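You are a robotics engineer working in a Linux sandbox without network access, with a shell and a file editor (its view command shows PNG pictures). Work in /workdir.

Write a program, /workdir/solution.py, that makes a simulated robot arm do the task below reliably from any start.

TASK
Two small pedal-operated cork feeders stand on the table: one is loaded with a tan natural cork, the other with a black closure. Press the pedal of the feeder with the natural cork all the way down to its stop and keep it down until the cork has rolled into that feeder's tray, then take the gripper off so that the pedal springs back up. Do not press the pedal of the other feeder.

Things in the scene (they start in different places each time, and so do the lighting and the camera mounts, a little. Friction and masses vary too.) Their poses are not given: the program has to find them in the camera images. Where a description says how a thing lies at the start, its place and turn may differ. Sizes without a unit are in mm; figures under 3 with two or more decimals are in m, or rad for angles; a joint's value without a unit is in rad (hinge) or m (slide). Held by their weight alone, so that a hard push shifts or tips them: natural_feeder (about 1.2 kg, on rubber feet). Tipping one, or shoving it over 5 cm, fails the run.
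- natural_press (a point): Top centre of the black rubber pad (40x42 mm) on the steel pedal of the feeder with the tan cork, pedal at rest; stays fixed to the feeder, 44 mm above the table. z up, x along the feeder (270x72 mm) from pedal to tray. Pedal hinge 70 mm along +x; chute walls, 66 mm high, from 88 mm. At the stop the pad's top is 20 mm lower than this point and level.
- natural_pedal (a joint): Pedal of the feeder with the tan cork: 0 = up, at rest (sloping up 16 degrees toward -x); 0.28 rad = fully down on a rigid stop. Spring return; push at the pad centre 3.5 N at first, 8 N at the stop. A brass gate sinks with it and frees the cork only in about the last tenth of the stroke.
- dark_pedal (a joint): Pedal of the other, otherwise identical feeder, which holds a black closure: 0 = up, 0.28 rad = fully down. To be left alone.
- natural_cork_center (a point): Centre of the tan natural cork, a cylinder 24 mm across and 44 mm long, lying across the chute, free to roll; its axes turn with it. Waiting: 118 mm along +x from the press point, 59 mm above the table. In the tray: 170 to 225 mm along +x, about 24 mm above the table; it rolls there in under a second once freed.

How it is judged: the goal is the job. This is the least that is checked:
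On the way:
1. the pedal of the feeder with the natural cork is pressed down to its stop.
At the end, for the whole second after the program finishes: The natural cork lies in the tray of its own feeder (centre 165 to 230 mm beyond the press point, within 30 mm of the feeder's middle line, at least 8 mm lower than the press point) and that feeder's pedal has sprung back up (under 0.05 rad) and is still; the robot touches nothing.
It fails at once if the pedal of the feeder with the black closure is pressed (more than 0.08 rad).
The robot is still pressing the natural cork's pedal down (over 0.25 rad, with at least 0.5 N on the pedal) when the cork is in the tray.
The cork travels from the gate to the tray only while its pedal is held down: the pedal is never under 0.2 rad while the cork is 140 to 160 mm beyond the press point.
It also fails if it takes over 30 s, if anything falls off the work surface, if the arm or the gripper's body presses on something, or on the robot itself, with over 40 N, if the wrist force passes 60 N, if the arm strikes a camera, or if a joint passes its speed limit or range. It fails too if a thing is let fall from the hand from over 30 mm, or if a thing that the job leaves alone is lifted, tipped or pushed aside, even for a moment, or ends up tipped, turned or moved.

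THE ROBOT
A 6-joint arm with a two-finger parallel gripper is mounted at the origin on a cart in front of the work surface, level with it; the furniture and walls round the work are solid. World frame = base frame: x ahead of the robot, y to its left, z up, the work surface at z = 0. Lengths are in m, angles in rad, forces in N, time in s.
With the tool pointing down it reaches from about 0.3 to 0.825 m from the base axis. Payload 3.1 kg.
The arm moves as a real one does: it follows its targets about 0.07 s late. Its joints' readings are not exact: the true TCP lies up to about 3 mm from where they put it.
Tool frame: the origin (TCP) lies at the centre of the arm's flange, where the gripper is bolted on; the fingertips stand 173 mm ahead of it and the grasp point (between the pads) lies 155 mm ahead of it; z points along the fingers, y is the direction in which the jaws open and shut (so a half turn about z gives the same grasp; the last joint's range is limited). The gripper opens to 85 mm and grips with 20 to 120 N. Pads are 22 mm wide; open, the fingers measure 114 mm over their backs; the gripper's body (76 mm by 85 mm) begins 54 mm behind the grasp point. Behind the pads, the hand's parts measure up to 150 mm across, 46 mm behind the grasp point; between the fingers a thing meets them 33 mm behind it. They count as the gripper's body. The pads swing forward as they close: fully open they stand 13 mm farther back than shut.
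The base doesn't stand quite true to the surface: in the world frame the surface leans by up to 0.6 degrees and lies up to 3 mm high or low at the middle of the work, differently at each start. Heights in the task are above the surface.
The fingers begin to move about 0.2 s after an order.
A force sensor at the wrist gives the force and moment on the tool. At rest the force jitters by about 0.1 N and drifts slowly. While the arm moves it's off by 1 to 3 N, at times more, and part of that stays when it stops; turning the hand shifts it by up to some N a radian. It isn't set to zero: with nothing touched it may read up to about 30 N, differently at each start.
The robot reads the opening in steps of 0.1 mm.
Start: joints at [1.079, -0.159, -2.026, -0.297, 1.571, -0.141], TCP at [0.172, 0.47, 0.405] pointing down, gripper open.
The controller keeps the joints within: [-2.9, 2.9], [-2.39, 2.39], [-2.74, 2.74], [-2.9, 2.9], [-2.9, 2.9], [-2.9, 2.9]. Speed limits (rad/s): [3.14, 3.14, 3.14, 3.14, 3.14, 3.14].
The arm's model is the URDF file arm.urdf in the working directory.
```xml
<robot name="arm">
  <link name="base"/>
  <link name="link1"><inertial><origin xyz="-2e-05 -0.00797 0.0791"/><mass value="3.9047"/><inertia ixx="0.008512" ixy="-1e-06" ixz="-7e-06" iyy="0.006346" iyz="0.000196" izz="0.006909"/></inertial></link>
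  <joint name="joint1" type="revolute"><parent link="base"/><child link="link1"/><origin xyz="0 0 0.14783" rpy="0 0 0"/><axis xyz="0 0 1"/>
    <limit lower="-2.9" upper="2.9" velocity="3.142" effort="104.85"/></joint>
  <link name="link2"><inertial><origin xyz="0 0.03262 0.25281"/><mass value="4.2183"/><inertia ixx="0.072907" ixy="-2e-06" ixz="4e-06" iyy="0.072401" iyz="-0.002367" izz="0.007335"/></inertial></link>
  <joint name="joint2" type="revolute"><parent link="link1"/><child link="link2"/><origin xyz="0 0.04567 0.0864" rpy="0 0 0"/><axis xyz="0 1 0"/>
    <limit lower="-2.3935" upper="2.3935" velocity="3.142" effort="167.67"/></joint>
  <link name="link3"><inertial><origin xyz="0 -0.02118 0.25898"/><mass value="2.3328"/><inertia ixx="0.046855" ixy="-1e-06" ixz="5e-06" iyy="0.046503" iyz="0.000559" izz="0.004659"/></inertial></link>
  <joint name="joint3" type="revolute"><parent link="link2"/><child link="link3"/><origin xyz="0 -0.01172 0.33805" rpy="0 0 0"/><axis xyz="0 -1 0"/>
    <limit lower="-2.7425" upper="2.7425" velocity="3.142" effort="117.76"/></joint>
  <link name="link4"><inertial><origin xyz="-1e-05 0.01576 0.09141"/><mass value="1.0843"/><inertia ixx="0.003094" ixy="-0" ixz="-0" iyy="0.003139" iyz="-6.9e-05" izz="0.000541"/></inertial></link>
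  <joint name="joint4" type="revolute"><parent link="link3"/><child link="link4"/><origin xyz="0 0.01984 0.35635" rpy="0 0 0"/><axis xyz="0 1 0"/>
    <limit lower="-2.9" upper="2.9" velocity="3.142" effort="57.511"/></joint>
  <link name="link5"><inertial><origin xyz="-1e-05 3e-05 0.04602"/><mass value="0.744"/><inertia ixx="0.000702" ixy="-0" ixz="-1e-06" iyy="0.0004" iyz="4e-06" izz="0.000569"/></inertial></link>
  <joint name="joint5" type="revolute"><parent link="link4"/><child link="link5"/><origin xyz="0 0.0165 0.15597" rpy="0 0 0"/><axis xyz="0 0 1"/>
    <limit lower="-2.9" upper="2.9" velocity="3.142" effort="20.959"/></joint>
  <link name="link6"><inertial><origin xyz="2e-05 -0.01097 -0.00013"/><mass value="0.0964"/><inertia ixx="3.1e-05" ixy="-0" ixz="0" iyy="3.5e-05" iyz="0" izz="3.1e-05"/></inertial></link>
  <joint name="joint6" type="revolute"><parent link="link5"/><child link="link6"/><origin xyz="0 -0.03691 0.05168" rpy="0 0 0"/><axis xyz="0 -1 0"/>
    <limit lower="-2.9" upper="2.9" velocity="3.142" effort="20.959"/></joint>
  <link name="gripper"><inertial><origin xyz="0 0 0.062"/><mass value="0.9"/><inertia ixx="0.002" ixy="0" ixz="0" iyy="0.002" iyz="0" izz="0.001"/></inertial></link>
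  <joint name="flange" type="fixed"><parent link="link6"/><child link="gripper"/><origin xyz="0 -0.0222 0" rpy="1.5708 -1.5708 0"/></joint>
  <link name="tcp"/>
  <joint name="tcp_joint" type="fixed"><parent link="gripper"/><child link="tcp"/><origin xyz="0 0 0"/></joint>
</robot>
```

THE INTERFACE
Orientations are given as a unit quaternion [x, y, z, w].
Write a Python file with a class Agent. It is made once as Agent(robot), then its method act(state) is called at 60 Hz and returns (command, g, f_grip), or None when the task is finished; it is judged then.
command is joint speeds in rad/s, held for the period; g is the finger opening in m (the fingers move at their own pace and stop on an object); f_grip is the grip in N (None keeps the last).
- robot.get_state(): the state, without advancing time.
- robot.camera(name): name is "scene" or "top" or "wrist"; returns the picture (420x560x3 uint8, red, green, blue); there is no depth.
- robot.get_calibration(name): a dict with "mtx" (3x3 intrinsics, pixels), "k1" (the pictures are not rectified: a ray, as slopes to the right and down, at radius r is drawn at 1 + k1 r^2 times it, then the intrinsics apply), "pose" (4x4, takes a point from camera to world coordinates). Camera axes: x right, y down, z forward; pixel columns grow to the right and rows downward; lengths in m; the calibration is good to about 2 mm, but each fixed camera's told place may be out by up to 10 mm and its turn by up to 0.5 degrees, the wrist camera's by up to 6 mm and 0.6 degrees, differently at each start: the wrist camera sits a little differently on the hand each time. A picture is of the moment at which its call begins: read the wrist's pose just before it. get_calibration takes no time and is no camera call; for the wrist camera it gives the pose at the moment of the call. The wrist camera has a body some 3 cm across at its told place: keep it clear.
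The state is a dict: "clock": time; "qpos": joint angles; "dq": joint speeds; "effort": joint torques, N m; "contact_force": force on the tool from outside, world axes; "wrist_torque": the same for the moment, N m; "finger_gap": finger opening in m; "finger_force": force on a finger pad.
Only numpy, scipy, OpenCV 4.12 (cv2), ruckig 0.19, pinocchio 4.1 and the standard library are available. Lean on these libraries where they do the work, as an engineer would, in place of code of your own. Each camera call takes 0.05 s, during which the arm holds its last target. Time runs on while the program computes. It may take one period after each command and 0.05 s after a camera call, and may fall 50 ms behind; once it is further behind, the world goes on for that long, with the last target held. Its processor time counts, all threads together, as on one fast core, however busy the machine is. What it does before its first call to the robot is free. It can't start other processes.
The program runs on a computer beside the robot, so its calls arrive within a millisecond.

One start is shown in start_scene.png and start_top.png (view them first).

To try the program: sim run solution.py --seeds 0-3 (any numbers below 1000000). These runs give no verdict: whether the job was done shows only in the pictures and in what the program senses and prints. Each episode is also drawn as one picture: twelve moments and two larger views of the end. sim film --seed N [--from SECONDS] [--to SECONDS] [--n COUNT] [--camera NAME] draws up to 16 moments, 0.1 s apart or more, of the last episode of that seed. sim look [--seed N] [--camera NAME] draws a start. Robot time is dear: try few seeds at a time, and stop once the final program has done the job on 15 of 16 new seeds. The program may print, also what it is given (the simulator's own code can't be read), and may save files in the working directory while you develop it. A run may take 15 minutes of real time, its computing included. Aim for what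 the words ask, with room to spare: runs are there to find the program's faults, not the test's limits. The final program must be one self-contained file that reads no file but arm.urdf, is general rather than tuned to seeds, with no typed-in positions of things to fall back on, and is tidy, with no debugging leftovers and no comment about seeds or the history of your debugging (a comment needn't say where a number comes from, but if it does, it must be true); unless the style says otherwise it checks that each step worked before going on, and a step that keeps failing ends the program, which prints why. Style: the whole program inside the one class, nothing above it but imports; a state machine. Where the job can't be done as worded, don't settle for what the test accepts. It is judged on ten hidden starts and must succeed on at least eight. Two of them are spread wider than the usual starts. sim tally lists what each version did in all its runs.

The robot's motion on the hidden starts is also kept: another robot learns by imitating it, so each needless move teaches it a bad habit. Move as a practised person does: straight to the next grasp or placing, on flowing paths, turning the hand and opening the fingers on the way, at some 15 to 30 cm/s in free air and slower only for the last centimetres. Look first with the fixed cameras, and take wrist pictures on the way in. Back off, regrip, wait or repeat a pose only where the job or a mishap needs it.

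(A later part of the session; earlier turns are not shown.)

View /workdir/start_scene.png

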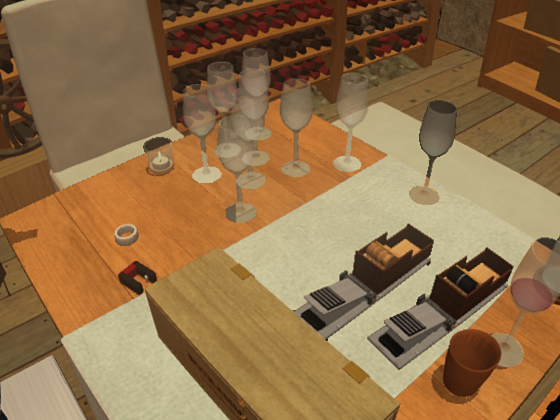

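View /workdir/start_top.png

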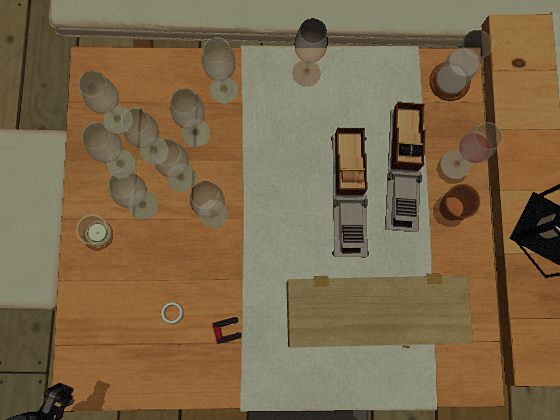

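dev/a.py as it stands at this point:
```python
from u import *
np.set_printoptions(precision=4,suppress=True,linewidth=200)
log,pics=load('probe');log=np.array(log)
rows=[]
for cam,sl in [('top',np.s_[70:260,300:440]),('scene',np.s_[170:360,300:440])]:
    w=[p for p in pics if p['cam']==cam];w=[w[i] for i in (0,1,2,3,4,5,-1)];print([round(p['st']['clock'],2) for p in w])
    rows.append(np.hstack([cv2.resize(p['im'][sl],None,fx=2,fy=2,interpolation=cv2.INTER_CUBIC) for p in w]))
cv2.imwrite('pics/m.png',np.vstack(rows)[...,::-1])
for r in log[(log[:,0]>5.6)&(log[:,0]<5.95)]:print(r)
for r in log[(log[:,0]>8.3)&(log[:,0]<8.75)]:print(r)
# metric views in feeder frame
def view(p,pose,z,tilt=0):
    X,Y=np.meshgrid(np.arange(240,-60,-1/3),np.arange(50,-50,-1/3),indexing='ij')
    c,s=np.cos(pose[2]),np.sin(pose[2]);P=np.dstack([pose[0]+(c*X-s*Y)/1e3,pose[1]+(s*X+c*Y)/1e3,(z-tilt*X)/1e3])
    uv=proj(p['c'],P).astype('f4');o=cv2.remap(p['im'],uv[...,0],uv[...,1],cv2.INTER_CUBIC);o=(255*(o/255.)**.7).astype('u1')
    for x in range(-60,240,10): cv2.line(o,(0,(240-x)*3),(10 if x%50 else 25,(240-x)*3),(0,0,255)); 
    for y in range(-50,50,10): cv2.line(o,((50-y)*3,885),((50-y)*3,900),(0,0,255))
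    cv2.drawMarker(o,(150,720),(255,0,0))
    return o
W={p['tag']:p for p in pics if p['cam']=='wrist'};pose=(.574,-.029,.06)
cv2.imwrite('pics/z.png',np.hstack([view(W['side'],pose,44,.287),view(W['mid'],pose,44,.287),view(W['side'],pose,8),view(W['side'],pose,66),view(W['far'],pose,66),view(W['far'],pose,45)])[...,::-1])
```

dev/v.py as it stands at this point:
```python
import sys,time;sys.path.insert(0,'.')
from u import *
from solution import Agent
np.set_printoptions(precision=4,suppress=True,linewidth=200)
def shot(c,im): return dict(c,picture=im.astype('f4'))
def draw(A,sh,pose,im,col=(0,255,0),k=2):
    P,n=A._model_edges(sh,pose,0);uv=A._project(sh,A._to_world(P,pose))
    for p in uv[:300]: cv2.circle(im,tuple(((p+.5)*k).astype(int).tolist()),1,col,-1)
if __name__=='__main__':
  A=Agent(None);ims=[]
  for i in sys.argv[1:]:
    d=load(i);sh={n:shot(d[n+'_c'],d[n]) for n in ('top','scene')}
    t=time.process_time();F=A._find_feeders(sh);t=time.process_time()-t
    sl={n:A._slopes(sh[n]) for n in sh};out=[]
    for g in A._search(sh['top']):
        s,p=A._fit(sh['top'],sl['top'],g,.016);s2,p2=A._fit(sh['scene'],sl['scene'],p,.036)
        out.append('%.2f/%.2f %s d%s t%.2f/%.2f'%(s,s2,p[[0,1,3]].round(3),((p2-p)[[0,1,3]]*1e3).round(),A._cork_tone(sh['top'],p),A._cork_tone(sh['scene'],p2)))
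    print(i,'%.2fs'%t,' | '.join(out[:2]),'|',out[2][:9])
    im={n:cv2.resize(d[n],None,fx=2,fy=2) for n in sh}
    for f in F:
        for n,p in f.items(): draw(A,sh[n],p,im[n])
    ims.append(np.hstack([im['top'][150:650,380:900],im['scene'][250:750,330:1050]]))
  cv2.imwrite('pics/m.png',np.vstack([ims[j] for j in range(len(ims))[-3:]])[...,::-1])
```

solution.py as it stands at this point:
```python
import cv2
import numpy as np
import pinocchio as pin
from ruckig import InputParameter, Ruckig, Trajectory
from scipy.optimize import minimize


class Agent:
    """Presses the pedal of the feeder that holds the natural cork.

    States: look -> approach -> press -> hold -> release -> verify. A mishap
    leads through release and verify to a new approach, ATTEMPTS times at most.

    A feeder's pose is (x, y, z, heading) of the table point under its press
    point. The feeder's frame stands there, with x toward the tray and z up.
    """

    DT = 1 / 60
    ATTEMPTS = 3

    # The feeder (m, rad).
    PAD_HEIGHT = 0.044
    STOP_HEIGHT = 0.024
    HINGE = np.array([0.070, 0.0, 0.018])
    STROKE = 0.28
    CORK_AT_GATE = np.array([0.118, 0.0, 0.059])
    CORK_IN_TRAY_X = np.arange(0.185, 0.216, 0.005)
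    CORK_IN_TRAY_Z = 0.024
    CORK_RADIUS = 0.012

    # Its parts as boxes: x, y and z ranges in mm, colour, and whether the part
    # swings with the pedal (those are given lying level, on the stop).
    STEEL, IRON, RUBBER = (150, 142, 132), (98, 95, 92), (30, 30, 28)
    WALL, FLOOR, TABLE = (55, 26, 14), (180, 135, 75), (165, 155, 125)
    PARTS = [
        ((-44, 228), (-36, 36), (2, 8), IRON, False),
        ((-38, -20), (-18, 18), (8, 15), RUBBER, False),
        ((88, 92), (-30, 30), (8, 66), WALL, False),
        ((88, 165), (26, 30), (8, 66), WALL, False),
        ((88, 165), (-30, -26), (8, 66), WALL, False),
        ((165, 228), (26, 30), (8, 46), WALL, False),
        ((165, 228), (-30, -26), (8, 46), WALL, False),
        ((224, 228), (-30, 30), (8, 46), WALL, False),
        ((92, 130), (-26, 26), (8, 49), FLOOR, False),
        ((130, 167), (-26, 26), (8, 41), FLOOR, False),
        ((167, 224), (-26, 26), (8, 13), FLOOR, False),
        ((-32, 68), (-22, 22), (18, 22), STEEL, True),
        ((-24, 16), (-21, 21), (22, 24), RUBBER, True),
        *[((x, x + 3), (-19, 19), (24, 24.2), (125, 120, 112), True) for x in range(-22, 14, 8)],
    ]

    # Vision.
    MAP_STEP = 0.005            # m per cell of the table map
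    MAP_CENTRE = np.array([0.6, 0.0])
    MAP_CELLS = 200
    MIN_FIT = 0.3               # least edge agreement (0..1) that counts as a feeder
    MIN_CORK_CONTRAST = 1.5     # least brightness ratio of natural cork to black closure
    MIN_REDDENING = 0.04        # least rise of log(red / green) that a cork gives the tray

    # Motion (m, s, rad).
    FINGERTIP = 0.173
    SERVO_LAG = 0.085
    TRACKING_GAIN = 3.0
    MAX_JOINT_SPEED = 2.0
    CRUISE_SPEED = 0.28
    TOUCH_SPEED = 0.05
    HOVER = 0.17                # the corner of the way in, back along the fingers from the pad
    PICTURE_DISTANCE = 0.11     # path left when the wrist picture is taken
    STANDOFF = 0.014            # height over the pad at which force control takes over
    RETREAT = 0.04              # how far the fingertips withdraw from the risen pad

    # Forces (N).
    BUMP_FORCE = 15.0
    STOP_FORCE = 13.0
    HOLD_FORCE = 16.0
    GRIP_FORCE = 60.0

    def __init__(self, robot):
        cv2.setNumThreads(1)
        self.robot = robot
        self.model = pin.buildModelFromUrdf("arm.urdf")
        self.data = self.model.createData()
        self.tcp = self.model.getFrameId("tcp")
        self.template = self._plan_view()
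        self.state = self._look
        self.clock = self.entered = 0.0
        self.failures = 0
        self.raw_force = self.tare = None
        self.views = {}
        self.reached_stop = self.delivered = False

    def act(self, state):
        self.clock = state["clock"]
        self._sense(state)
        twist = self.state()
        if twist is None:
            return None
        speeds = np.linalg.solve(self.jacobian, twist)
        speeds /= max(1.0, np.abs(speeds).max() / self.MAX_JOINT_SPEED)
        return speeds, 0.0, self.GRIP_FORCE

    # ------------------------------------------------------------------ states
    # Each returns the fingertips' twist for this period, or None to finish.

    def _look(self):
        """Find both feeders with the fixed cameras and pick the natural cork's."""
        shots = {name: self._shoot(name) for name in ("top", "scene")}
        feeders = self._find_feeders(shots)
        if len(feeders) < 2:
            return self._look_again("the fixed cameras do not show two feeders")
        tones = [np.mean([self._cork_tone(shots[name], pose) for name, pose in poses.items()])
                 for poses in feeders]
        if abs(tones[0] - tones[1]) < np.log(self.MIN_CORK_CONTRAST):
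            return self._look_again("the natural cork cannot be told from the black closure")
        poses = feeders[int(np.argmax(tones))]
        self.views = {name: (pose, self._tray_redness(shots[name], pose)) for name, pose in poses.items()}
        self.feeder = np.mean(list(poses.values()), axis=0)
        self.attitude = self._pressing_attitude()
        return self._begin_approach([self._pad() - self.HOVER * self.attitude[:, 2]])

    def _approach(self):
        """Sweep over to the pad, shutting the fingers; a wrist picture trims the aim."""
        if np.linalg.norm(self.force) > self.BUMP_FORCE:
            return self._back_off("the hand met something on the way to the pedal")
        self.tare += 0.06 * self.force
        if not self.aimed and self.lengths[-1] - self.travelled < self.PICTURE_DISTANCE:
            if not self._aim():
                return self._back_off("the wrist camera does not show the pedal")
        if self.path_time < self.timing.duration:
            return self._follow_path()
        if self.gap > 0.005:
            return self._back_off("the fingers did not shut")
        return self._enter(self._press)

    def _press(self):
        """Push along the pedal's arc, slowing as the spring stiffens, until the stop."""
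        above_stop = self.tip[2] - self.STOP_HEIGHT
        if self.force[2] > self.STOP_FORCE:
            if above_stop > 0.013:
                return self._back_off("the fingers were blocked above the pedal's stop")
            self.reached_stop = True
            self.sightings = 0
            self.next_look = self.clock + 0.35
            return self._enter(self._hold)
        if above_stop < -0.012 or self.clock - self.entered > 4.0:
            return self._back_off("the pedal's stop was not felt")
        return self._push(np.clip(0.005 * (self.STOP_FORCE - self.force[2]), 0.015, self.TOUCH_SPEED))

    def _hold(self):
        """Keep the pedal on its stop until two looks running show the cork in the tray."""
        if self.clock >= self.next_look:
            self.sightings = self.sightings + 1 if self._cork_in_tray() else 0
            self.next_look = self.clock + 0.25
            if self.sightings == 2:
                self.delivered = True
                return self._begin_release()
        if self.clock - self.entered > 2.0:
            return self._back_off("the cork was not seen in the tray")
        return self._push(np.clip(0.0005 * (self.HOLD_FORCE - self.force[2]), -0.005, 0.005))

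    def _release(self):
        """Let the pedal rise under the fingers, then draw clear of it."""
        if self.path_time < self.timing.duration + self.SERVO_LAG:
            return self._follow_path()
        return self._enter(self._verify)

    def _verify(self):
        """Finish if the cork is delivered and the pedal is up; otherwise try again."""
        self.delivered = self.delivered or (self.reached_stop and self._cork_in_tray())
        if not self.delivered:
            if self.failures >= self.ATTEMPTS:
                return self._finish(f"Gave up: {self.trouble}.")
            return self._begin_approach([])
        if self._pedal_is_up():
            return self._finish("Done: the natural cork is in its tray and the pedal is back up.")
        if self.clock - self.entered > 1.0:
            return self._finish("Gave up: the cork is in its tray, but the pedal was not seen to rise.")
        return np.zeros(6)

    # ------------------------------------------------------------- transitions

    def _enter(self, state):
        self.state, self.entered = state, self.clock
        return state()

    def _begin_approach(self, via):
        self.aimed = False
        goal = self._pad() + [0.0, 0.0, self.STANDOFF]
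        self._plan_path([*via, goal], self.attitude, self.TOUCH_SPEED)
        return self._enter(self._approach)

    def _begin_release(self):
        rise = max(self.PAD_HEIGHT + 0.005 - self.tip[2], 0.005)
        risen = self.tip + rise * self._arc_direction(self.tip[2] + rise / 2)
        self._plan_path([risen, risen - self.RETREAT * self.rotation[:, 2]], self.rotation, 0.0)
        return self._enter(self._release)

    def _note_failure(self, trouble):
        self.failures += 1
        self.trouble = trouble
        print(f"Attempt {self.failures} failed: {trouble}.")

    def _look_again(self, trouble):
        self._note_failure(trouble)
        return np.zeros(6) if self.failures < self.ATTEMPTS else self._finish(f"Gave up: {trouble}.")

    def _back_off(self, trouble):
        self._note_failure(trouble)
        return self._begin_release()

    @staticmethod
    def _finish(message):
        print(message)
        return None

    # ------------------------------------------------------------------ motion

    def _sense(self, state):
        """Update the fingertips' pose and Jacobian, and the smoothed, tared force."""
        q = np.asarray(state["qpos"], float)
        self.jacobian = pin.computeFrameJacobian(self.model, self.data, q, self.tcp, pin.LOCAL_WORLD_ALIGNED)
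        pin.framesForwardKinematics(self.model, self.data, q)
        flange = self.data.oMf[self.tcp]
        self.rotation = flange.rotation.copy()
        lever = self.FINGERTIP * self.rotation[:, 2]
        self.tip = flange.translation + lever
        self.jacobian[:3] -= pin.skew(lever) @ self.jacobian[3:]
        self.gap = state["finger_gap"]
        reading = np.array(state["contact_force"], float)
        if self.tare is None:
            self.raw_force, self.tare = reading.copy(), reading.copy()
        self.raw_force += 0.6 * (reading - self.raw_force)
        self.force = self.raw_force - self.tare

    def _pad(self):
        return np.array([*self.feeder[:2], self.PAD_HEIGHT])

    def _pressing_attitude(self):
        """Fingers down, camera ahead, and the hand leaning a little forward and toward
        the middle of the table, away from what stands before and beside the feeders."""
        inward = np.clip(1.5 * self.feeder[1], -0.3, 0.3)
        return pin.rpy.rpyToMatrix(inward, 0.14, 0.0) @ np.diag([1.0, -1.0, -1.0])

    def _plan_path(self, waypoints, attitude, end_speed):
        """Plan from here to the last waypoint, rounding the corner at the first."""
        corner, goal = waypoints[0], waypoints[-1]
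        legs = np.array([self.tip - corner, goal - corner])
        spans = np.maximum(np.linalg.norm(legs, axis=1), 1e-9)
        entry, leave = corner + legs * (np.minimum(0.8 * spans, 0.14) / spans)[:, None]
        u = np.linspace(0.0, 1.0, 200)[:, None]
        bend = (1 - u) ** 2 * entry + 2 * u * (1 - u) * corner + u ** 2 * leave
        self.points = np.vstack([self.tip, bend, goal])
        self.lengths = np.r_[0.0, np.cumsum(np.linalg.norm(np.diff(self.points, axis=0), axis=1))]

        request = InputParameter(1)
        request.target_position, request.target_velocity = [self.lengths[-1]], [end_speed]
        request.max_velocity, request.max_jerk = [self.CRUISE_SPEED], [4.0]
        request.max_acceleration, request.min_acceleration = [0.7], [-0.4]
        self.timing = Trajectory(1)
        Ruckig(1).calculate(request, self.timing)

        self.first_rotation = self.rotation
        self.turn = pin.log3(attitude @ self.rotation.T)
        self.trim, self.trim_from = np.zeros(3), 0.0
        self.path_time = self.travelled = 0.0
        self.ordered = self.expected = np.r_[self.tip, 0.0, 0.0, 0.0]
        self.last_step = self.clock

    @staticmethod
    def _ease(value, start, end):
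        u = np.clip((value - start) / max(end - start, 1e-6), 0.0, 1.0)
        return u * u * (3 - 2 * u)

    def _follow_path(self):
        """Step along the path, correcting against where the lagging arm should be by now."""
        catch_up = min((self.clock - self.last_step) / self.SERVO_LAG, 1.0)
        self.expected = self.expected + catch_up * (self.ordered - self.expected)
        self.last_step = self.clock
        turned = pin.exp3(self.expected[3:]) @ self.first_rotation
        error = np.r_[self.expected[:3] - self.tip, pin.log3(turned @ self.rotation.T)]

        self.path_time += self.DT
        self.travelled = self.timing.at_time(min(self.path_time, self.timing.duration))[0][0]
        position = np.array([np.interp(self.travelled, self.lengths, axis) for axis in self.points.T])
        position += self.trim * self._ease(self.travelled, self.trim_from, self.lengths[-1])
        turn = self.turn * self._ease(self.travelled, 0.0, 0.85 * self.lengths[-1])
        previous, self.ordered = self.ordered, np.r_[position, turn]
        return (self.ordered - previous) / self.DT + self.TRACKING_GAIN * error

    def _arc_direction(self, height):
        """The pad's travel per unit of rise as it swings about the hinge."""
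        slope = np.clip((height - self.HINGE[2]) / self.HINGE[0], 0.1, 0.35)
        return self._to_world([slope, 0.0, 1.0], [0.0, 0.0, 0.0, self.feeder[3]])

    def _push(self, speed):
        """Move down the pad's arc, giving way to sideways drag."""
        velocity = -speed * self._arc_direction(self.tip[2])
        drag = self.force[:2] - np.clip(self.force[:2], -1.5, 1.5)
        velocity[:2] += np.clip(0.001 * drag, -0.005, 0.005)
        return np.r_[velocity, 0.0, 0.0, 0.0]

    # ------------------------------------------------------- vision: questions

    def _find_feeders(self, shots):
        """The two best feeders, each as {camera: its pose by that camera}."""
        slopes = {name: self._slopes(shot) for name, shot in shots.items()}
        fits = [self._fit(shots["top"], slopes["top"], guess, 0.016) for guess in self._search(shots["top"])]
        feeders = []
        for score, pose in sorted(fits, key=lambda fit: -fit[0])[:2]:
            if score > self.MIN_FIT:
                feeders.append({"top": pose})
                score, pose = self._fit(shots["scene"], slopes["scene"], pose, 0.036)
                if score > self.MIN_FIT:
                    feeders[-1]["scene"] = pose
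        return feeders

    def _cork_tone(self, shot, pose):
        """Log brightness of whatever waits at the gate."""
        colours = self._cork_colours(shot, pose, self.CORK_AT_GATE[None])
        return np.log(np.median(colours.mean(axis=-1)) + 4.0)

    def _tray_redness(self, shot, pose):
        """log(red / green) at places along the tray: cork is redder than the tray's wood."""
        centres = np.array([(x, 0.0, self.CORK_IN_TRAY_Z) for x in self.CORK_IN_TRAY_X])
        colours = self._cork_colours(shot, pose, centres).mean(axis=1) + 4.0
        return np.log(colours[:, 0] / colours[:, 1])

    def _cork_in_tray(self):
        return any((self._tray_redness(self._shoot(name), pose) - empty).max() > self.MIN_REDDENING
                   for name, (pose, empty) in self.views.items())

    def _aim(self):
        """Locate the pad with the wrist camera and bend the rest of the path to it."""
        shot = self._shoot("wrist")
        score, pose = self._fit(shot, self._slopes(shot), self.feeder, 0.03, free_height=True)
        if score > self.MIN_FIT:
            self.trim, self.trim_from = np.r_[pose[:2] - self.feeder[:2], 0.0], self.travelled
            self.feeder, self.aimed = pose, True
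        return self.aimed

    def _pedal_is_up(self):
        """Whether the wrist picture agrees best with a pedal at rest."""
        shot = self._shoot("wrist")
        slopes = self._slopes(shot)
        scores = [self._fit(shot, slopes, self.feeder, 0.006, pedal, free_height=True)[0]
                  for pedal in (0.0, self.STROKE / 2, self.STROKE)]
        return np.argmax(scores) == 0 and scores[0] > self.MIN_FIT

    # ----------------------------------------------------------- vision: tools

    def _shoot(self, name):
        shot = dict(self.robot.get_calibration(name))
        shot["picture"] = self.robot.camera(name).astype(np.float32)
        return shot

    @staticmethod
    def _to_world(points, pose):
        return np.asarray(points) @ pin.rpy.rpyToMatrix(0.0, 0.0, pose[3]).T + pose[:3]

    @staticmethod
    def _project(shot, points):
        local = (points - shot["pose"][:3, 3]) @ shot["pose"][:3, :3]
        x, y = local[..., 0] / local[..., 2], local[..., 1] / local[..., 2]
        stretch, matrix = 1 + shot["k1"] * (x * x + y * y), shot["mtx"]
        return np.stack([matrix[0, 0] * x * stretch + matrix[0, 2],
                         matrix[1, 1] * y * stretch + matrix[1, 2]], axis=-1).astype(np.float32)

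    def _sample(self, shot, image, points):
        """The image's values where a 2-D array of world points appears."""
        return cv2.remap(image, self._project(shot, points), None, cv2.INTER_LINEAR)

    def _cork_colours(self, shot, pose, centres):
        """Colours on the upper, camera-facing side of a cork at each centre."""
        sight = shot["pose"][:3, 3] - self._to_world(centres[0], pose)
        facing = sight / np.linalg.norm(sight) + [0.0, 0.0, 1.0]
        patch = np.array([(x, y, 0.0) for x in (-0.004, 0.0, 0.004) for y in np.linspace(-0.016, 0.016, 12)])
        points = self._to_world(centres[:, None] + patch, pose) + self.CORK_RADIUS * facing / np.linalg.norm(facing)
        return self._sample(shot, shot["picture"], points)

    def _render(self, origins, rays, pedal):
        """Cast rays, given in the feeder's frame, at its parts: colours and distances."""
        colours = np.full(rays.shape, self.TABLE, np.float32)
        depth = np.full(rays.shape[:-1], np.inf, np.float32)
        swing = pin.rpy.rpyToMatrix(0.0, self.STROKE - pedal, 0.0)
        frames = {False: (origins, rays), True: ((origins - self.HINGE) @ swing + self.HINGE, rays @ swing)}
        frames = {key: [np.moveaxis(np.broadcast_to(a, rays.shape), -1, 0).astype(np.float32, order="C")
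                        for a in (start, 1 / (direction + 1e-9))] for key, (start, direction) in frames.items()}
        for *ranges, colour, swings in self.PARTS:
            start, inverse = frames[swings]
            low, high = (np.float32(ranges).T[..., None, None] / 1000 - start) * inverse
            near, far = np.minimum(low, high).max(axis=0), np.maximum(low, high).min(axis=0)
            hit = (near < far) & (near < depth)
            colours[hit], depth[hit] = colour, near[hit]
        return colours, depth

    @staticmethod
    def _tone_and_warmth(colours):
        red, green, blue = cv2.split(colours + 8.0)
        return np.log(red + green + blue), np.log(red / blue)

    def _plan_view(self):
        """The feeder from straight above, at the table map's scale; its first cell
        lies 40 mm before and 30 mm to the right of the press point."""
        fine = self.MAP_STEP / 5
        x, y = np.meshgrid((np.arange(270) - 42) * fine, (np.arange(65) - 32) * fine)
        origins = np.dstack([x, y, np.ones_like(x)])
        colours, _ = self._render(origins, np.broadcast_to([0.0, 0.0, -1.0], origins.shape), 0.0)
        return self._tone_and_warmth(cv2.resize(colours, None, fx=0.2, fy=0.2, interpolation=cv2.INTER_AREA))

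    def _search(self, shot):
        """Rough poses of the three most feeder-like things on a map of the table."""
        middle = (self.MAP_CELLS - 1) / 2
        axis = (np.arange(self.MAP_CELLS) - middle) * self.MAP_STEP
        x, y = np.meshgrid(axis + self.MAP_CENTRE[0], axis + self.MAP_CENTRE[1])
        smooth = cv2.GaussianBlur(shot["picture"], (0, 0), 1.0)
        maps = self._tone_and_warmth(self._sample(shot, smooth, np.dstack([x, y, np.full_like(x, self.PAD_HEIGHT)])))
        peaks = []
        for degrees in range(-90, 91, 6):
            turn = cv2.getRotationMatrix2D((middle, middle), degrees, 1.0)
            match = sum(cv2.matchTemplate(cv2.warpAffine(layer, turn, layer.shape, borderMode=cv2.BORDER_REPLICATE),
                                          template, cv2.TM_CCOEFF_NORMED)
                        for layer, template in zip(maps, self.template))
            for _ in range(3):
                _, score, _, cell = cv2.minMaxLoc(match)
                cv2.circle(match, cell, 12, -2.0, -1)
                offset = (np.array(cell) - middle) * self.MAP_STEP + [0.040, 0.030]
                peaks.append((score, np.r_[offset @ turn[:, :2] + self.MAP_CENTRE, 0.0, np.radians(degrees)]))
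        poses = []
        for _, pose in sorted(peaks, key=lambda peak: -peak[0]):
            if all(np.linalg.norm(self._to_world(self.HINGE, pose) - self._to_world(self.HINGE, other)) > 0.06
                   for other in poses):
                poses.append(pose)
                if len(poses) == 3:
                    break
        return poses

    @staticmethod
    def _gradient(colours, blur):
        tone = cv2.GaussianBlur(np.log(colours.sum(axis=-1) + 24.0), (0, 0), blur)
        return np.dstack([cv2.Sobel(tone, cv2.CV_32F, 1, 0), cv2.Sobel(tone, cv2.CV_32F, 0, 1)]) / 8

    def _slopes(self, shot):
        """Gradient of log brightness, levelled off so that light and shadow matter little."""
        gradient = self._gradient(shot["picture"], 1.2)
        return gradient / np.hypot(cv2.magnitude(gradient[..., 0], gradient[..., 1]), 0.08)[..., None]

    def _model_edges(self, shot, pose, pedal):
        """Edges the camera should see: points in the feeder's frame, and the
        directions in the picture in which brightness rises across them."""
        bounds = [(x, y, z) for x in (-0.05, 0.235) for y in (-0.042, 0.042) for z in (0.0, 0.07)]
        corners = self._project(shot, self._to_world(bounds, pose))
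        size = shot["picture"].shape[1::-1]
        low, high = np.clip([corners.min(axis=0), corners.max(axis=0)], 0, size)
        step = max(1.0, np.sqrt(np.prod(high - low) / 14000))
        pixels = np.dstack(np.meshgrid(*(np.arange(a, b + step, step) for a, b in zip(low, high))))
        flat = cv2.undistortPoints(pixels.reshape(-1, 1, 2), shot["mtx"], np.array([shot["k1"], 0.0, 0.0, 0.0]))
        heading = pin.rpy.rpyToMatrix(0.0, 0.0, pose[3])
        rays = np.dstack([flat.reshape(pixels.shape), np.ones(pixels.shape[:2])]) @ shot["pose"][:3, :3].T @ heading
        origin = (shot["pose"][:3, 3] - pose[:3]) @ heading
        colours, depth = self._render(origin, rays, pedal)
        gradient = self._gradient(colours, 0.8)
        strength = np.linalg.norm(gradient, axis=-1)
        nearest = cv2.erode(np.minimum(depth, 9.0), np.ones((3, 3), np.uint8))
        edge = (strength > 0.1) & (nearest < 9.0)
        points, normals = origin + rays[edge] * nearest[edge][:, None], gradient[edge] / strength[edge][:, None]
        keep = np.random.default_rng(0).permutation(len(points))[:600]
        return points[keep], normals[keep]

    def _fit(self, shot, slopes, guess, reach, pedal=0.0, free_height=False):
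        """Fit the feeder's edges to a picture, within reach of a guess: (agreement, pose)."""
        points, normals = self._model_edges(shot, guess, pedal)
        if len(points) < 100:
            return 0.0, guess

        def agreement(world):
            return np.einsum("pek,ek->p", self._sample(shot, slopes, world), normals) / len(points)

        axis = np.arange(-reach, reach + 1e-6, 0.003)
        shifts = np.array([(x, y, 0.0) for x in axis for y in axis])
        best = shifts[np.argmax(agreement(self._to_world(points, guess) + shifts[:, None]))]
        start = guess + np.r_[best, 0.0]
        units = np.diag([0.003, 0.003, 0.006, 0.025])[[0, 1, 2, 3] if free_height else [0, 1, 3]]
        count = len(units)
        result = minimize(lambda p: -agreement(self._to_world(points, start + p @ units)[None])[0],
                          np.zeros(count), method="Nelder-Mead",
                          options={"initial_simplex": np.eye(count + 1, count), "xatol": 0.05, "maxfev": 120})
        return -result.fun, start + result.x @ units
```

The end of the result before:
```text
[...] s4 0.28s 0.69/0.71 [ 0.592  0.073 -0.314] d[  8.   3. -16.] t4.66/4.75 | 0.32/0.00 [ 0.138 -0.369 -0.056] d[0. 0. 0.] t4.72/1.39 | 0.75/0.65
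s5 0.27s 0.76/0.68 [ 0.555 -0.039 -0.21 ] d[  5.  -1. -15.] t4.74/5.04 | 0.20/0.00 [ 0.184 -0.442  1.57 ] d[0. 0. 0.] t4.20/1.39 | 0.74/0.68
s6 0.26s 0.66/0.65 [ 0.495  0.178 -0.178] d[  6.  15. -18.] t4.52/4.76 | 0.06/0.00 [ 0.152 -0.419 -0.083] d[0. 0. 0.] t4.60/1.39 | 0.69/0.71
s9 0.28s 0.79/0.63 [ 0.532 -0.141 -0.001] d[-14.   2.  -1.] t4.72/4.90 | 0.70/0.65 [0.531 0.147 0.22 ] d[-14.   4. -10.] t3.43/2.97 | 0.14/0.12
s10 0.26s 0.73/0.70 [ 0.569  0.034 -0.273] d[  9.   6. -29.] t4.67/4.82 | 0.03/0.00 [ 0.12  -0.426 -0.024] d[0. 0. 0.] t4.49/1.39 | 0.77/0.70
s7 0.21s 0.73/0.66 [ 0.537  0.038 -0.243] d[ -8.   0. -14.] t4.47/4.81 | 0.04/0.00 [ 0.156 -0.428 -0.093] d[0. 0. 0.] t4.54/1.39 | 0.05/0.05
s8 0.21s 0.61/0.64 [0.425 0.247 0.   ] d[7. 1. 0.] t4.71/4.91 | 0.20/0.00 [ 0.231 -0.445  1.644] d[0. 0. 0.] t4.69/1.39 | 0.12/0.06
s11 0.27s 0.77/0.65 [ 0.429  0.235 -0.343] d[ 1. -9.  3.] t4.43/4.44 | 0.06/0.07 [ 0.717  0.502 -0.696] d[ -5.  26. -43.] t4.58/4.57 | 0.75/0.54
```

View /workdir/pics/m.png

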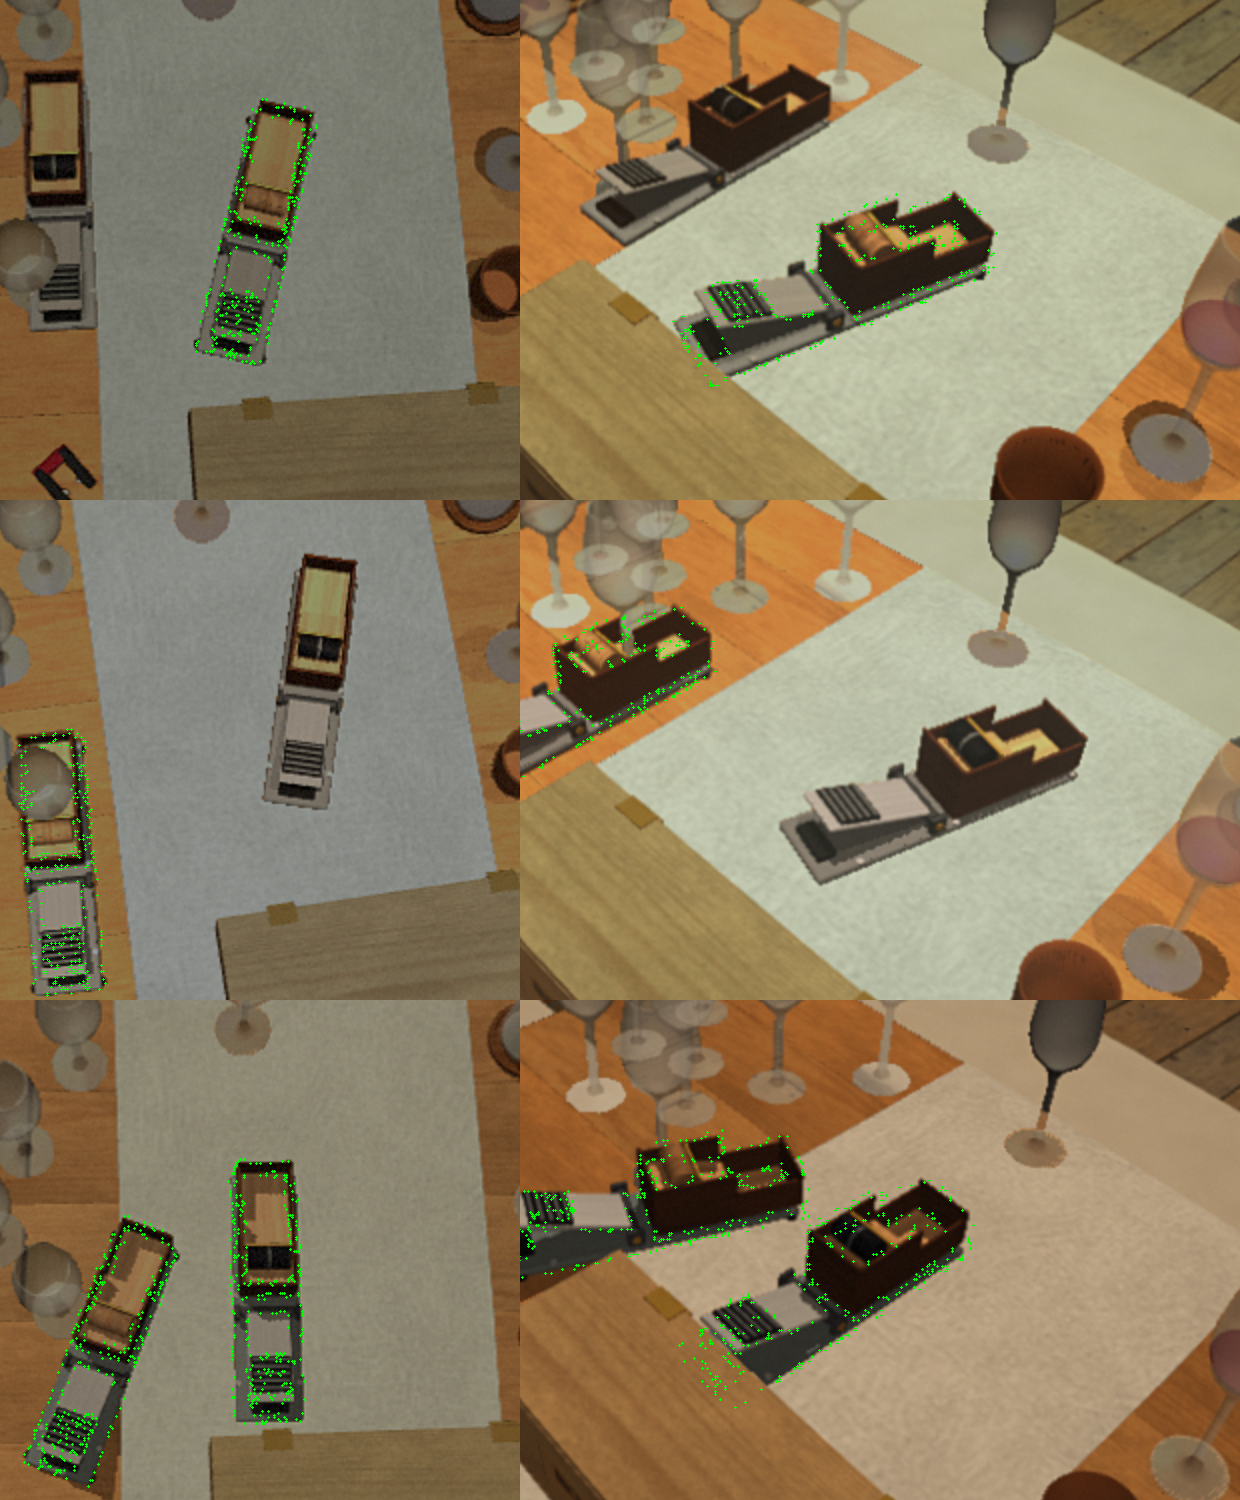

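```bash
cd /workdir; python - <<'E'
s=open('solution.py').read()
a=s.index('    @staticmethod\n    def _tone_and_warmth');b=s.index('    def _model_edges')
s=s[:a]+'''    @staticmethod
    def _gradient(colours, blur):
        """Gradient of log brightness, per pixel."""
        tone = cv2.GaussianBlur(np.log(cv2.transform(colours, np.ones((1, 3))) + 24.0), (0, 0), blur)
        return cv2.merge([cv2.Sobel(tone, cv2.CV_32F, 1, 0), cv2.Sobel(tone, cv2.CV_32F, 0, 1)]) / 8

    def _slopes(self, colours, blur=1.2):
        """The gradient levelled off, so that light and shadow matter little."""
        gradient = self._gradient(colours, blur)
        return gradient / np.sqrt(cv2.transform(gradient * gradient, np.ones((2, 2))) + 0.08 ** 2)

    def _plan_view(self):
        """The feeder's edges from above, as they would show on the table map."""
        x, y = np.meshgrid(np.arange(350) - 2, np.arange(115) - 2)
        aims = np.dstack([x, y, np.zeros_like(x)]) * self.MAP_STEP / 5
        aims += [*-self.TEMPLATE_ORIGIN, self.PAD_HEIGHT]
        rays = np.broadcast_to([0.2, 0.0, -1.0], aims.shape)
        colours, _ = self._render(aims - rays, rays, 0.0)
        return self._slopes(cv2.resize(colours, None, fx=0.2, fy=0.2, interpolation=cv2.INTER_AREA), 0.8)

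    def _search(self, shot):
        """Rough poses of the three most feeder-like things on a map of the table."""
        middle = (self.MAP_CELLS - 1) / 2
        axis = (np.arange(self.MAP_CELLS) - middle) * self.MAP_STEP
        x, y = np.meshgrid(axis + self.MAP_CENTRE[0], axis + self.MAP_CENTRE[1])
        smooth = cv2.GaussianBlur(shot["picture"], (0, 0), 0.7)
        table = self._sample(shot, smooth, np.dstack([x, y, np.full_like(x, self.PAD_HEIGHT)]))
        slopes = self._slopes(table, 0.8)
        peaks = []
        for degrees in range(-90, 91, 5):
            turn = cv2.getRotationMatrix2D((middle, middle), degrees, 1.0)
            turned = cv2.transform(cv2.warpAffine(slopes, turn, x.shape), turn[:, :2])
            match = cv2.matchTemplate(turned, self.template, cv2.TM_CCORR)
            for _ in range(3):
                _, score, _, cell = cv2.minMaxLoc(match)
                cv2.circle(match, cell, 15, 0.0, -1)
                offset = (np.array(cell) - middle) * self.MAP_STEP + self.TEMPLATE_ORIGIN
                peaks.append((score, np.r_[offset @ turn[:, :2] + self.MAP_CENTRE, 0.0, np.radians(degrees)]))
        poses, gates = [], []
        for _, pose in sorted(peaks, key=lambda peak: -peak[0]):
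            gate = self._to_world(self.CORK_AT_GATE, pose)
            if all(np.linalg.norm(gate - other) > 0.06 for other in gates):
                poses.append(pose)
                gates.append(gate)
        return poses[:3]

'''+s[b:]
s=s.replace('''    MAP_STEP = 0.005            # m per cell of the table map
    MAP_CENTRE = np.array([0.6, 0.0])
    MAP_CELLS = 200
''','''    MAP_STEP = 0.004            # m per cell of the map searched for feeders
    MAP_CELLS = 240
    MAP_CENTRE = np.array([0.65, 0.0])
    TEMPLATE_ORIGIN = np.array([0.044, 0.044])  # the press point, from the template's first cell
''')
s=s.replace('self._slopes(shot)','self._slopes(shot["picture"])')
open('solution.py','w').write(s)
E
sed -i "s/A._slopes(sh\[n\])/A._slopes(sh[n]['picture'])/" dev/v.py
OMP_NUM_THREADS=1 python dev/v.py s0 s1 s2 s3 s4 s5 s6 s9 s10 s7 s8 s11
cat > dev/a.py <<'E'
from v import *
A=Agent(None)
log,pics=load('probe')
sh={p['cam']:shot(p['c'],p['im']) for p in pics[:2]}
F=A._find_feeders(sh);f=max(F,key=lambda f:A._cork_tone(sh['top'],f['top']));print(f)
g=np.mean(list(f.values()),0);ims=[]
for p in pics:
    s=shot(p['c'],p['im']);n=p['cam']
    if n=='wrist':
        t=time.process_time();sl=A._slopes(s['picture']);sc,po=A._fit(s,sl,g,.03,free_height=True);t=time.process_time()-t
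        print(p['tag'],round(sc,2),po,round(t,3),[round(A._fit(s,sl,po,.006,a,True)[0],2) for a in (0,.14,.28)])
        im=p['im'].copy();draw(A,s,po,im,k=1);ims.append(im)
    else: print(n,round(p['st']['clock'],2),A._tray_redness(s,f[n])-A._tray_redness(sh[n],f[n]))
cv2.imwrite('pics/z.png',np.vstack([np.hstack(ims[:3]),np.hstack([ims[3],ims[4],ims[6]])])[...,::-1])
E
OMP_NUM_THREADS=1 python dev/a.py
```

View /workdir/pics/z.png

```text
s0 0.44s 0.76/0.72 [ 0.546  0.142 -0.364] d[ -3.   4. -12.] t4.49/4.63 | 0.75/0.70 [ 0.617 -0.091 -0.164] d[ -3.   1. -14.] t3.08/3.62 | 0.31/0.20
s1 0.48s 0.82/0.73 [ 0.567 -0.022  0.087] d[ 10. -15. -14.] t4.66/4.83 | 0.73/0.71 [0.581 0.192 0.166] d[ 10. -15. -16.] t3.16/2.86 | 0.33/0.24
s2 0.41s 0.75/0.70 [ 0.559  0.212 -0.315] d[-13.   4. -10.] t4.56/4.70 | 0.74/0.72 [ 0.577  0.004 -0.391] d[-15.   3.  -4.] t3.18/3.52 | 0.33/0.19
s3 0.42s 0.76/0.62 [ 0.559 -0.165 -0.087] d[-4.  9.  8.] t4.45/4.54 | 0.72/0.69 [0.54  0.124 0.038] d[-5.  5. -1.] t3.49/2.98 | 0.29/0.22
s4 0.45s 0.73/0.66 [ 0.524 -0.137  0.042] d[ 9. -1. -2.] t3.34/3.48 | 0.69/0.70 [ 0.592  0.073 -0.322] d[ 7.  3. -5.] t4.65/4.75 | 0.25/0.27
s5 0.45s 0.78/0.66 [ 0.556 -0.038 -0.218] d[ 4. -1. -4.] t4.74/5.04 | 0.73/0.67 [ 0.58   0.092 -0.314] d[ 3. -0.  1.] t3.34/3.15 | 0.32/0.17
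s6 0.38s 0.68/0.69 [ 0.6   -0.09  -0.184] d[  6.  12. -18.] t3.79/3.47 | 0.66/0.66 [ 0.495  0.177 -0.174] d[  6.  16. -20.] t4.52/4.77 | 0.29/0.23
s9 0.46s 0.77/0.63 [ 0.532 -0.141 -0.001] d[-14.   2.  -6.] t4.72/4.91 | 0.69/0.65 [0.531 0.146 0.22 ] d[-14.   4. -12.] t3.42/2.97 | 0.34/0.33
s10 0.44s 0.77/0.72 [ 0.63  -0.15   0.021] d[  8.   1. -20.] t3.24/3.22 | 0.74/0.68 [ 0.569  0.034 -0.276] d[  9.   5. -25.] t4.66/4.82 | 0.29/0.27
s7 0.41s 0.74/0.68 [ 0.536  0.038 -0.245] d[ -8.   0. -13.] t4.47/4.80 | 0.60/0.65 [0.57  0.225 0.032] d[ -6.   1. -13.] t3.18/3.48 | 0.35/0.22
s8 0.38s 0.74/0.69 [ 0.598 -0.023 -0.251] d[ 8.  3. -9.] t3.41/3.77 | 0.62/0.64 [ 0.425  0.247 -0.   ] d[ 7.  1. -0.] t4.71/4.91 | 0.33/0.20
s11 0.38s 0.79/0.53 [0.49  0.03  0.028] d[ 2. -6. -6.] t2.93/2.97 | 0.78/0.67 [ 0.428  0.234 -0.339] d[  1.  -9. -10.] t4.42/4.43 | 0.31/0.24
{'top': array([ 0.5668, -0.0219,  0.    ,  0.0874]), 'scene': array([ 0.5768, -0.0368,  0.    ,  0.0735])}
top 0.0 [0. 0. 0. 0. 0. 0. 0.]
scene 0.05 [0. 0. 0. 0. 0. 0. 0.]
far 0.61 [ 0.569  -0.0342 -0.0021  0.0852] 0.05 [np.float64(0.61), np.float64(0.54), np.float64(0.51)]
side 0.59 [ 0.5718 -0.033   0.0009  0.0922] 0.042 [np.float64(0.61), np.float64(0.52), np.float64(0.39)]
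mid 0.58 [ 0.5701 -0.0332 -0.0021  0.0771] 0.053 [np.float64(0.56), np.float64(0.51), np.float64(0.39)]
mv 0.58 [ 0.5704 -0.0333 -0.0016  0.0777] 0.038 [np.float64(0.56), np.float64(0.47), np.float64(0.36)]
near 0.46 [ 0.5721 -0.0335  0.0005  0.0918] 0.047 [np.float64(0.46), np.float64(0.36), np.float64(0.35)]
top 8.2 [-0.0094 -0.008  -0.0047 -0.0034 -0.0071 -0.0069 -0.0057]
scene 8.25 [-0.0852 -0.0832 -0.0692 -0.0492 -0.0102  0.0001 -0.0006]
top 8.55 [-0.0079  0.0027  0.0497  0.1014  0.1044  0.0833  0.0538]
scene 8.6 [ 0.0479  0.0871  0.1129  0.0923  0.0216 -0.104  -0.1311]
top 8.9 [-0.0112  0.0003  0.0501  0.1017  0.1017  0.0804  0.0534]
scene 8.95 [ 0.0476  0.0874  0.1137  0.0918  0.0215 -0.1028 -0.1306]
top 9.25 [-0.0115  0.0015  0.054   0.1012  0.1003  0.0824  0.0543]
scene 9.3 [ 0.049   0.0872  0.1127  0.0916  0.0216 -0.1038 -0.1313]
top 9.6 [-0.0108  0.0019  0.0474  0.0985  0.1027  0.0811  0.054 ]
scene 9.65 [ 0.0469  0.0882  0.1134  0.0918  0.0216 -0.1032 -0.131 ]
top 9.95 [-0.0112  0.0026  0.0542  0.1017  0.0996  0.0793  0.0523]
scene 10.0 [ 0.0481  0.0858  0.1109  0.0913  0.0208 -0.1043 -0.1307]
top 10.3 [-0.0092  0.0025  0.0507  0.0997  0.1013  0.0827  0.053 ]
scene 10.35 [ 0.0503  0.0889  0.1115  0.0911  0.021  -0.1049 -0.1306]
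held 0.21 [ 0.5734 -0.0323 -0.0066  0.0851] 0.049 [np.float64(0.22), np.float64(0.25), np.float64(0.26)]
top 10.53 [-0.0109 -0.0001  0.0519  0.1054  0.1027  0.0804  0.0525]
scene 10.58 [ 0.0477  0.0849  0.1106  0.0909  0.0202 -0.1042 -0.1312]
end 0.52 [ 0.5711 -0.0334 -0.0006  0.0826] 0.053 [np.float64(0.53), np.float64(0.46), np.float64(0.36)]
top 11.88 [-0.0116  0.0021  0.0505  0.1006  0.0992  0.0791  0.0509]
scene 11.93 [ 0.0469  0.0845  0.1057  0.0836  0.0114 -0.1197 -0.1486]
```

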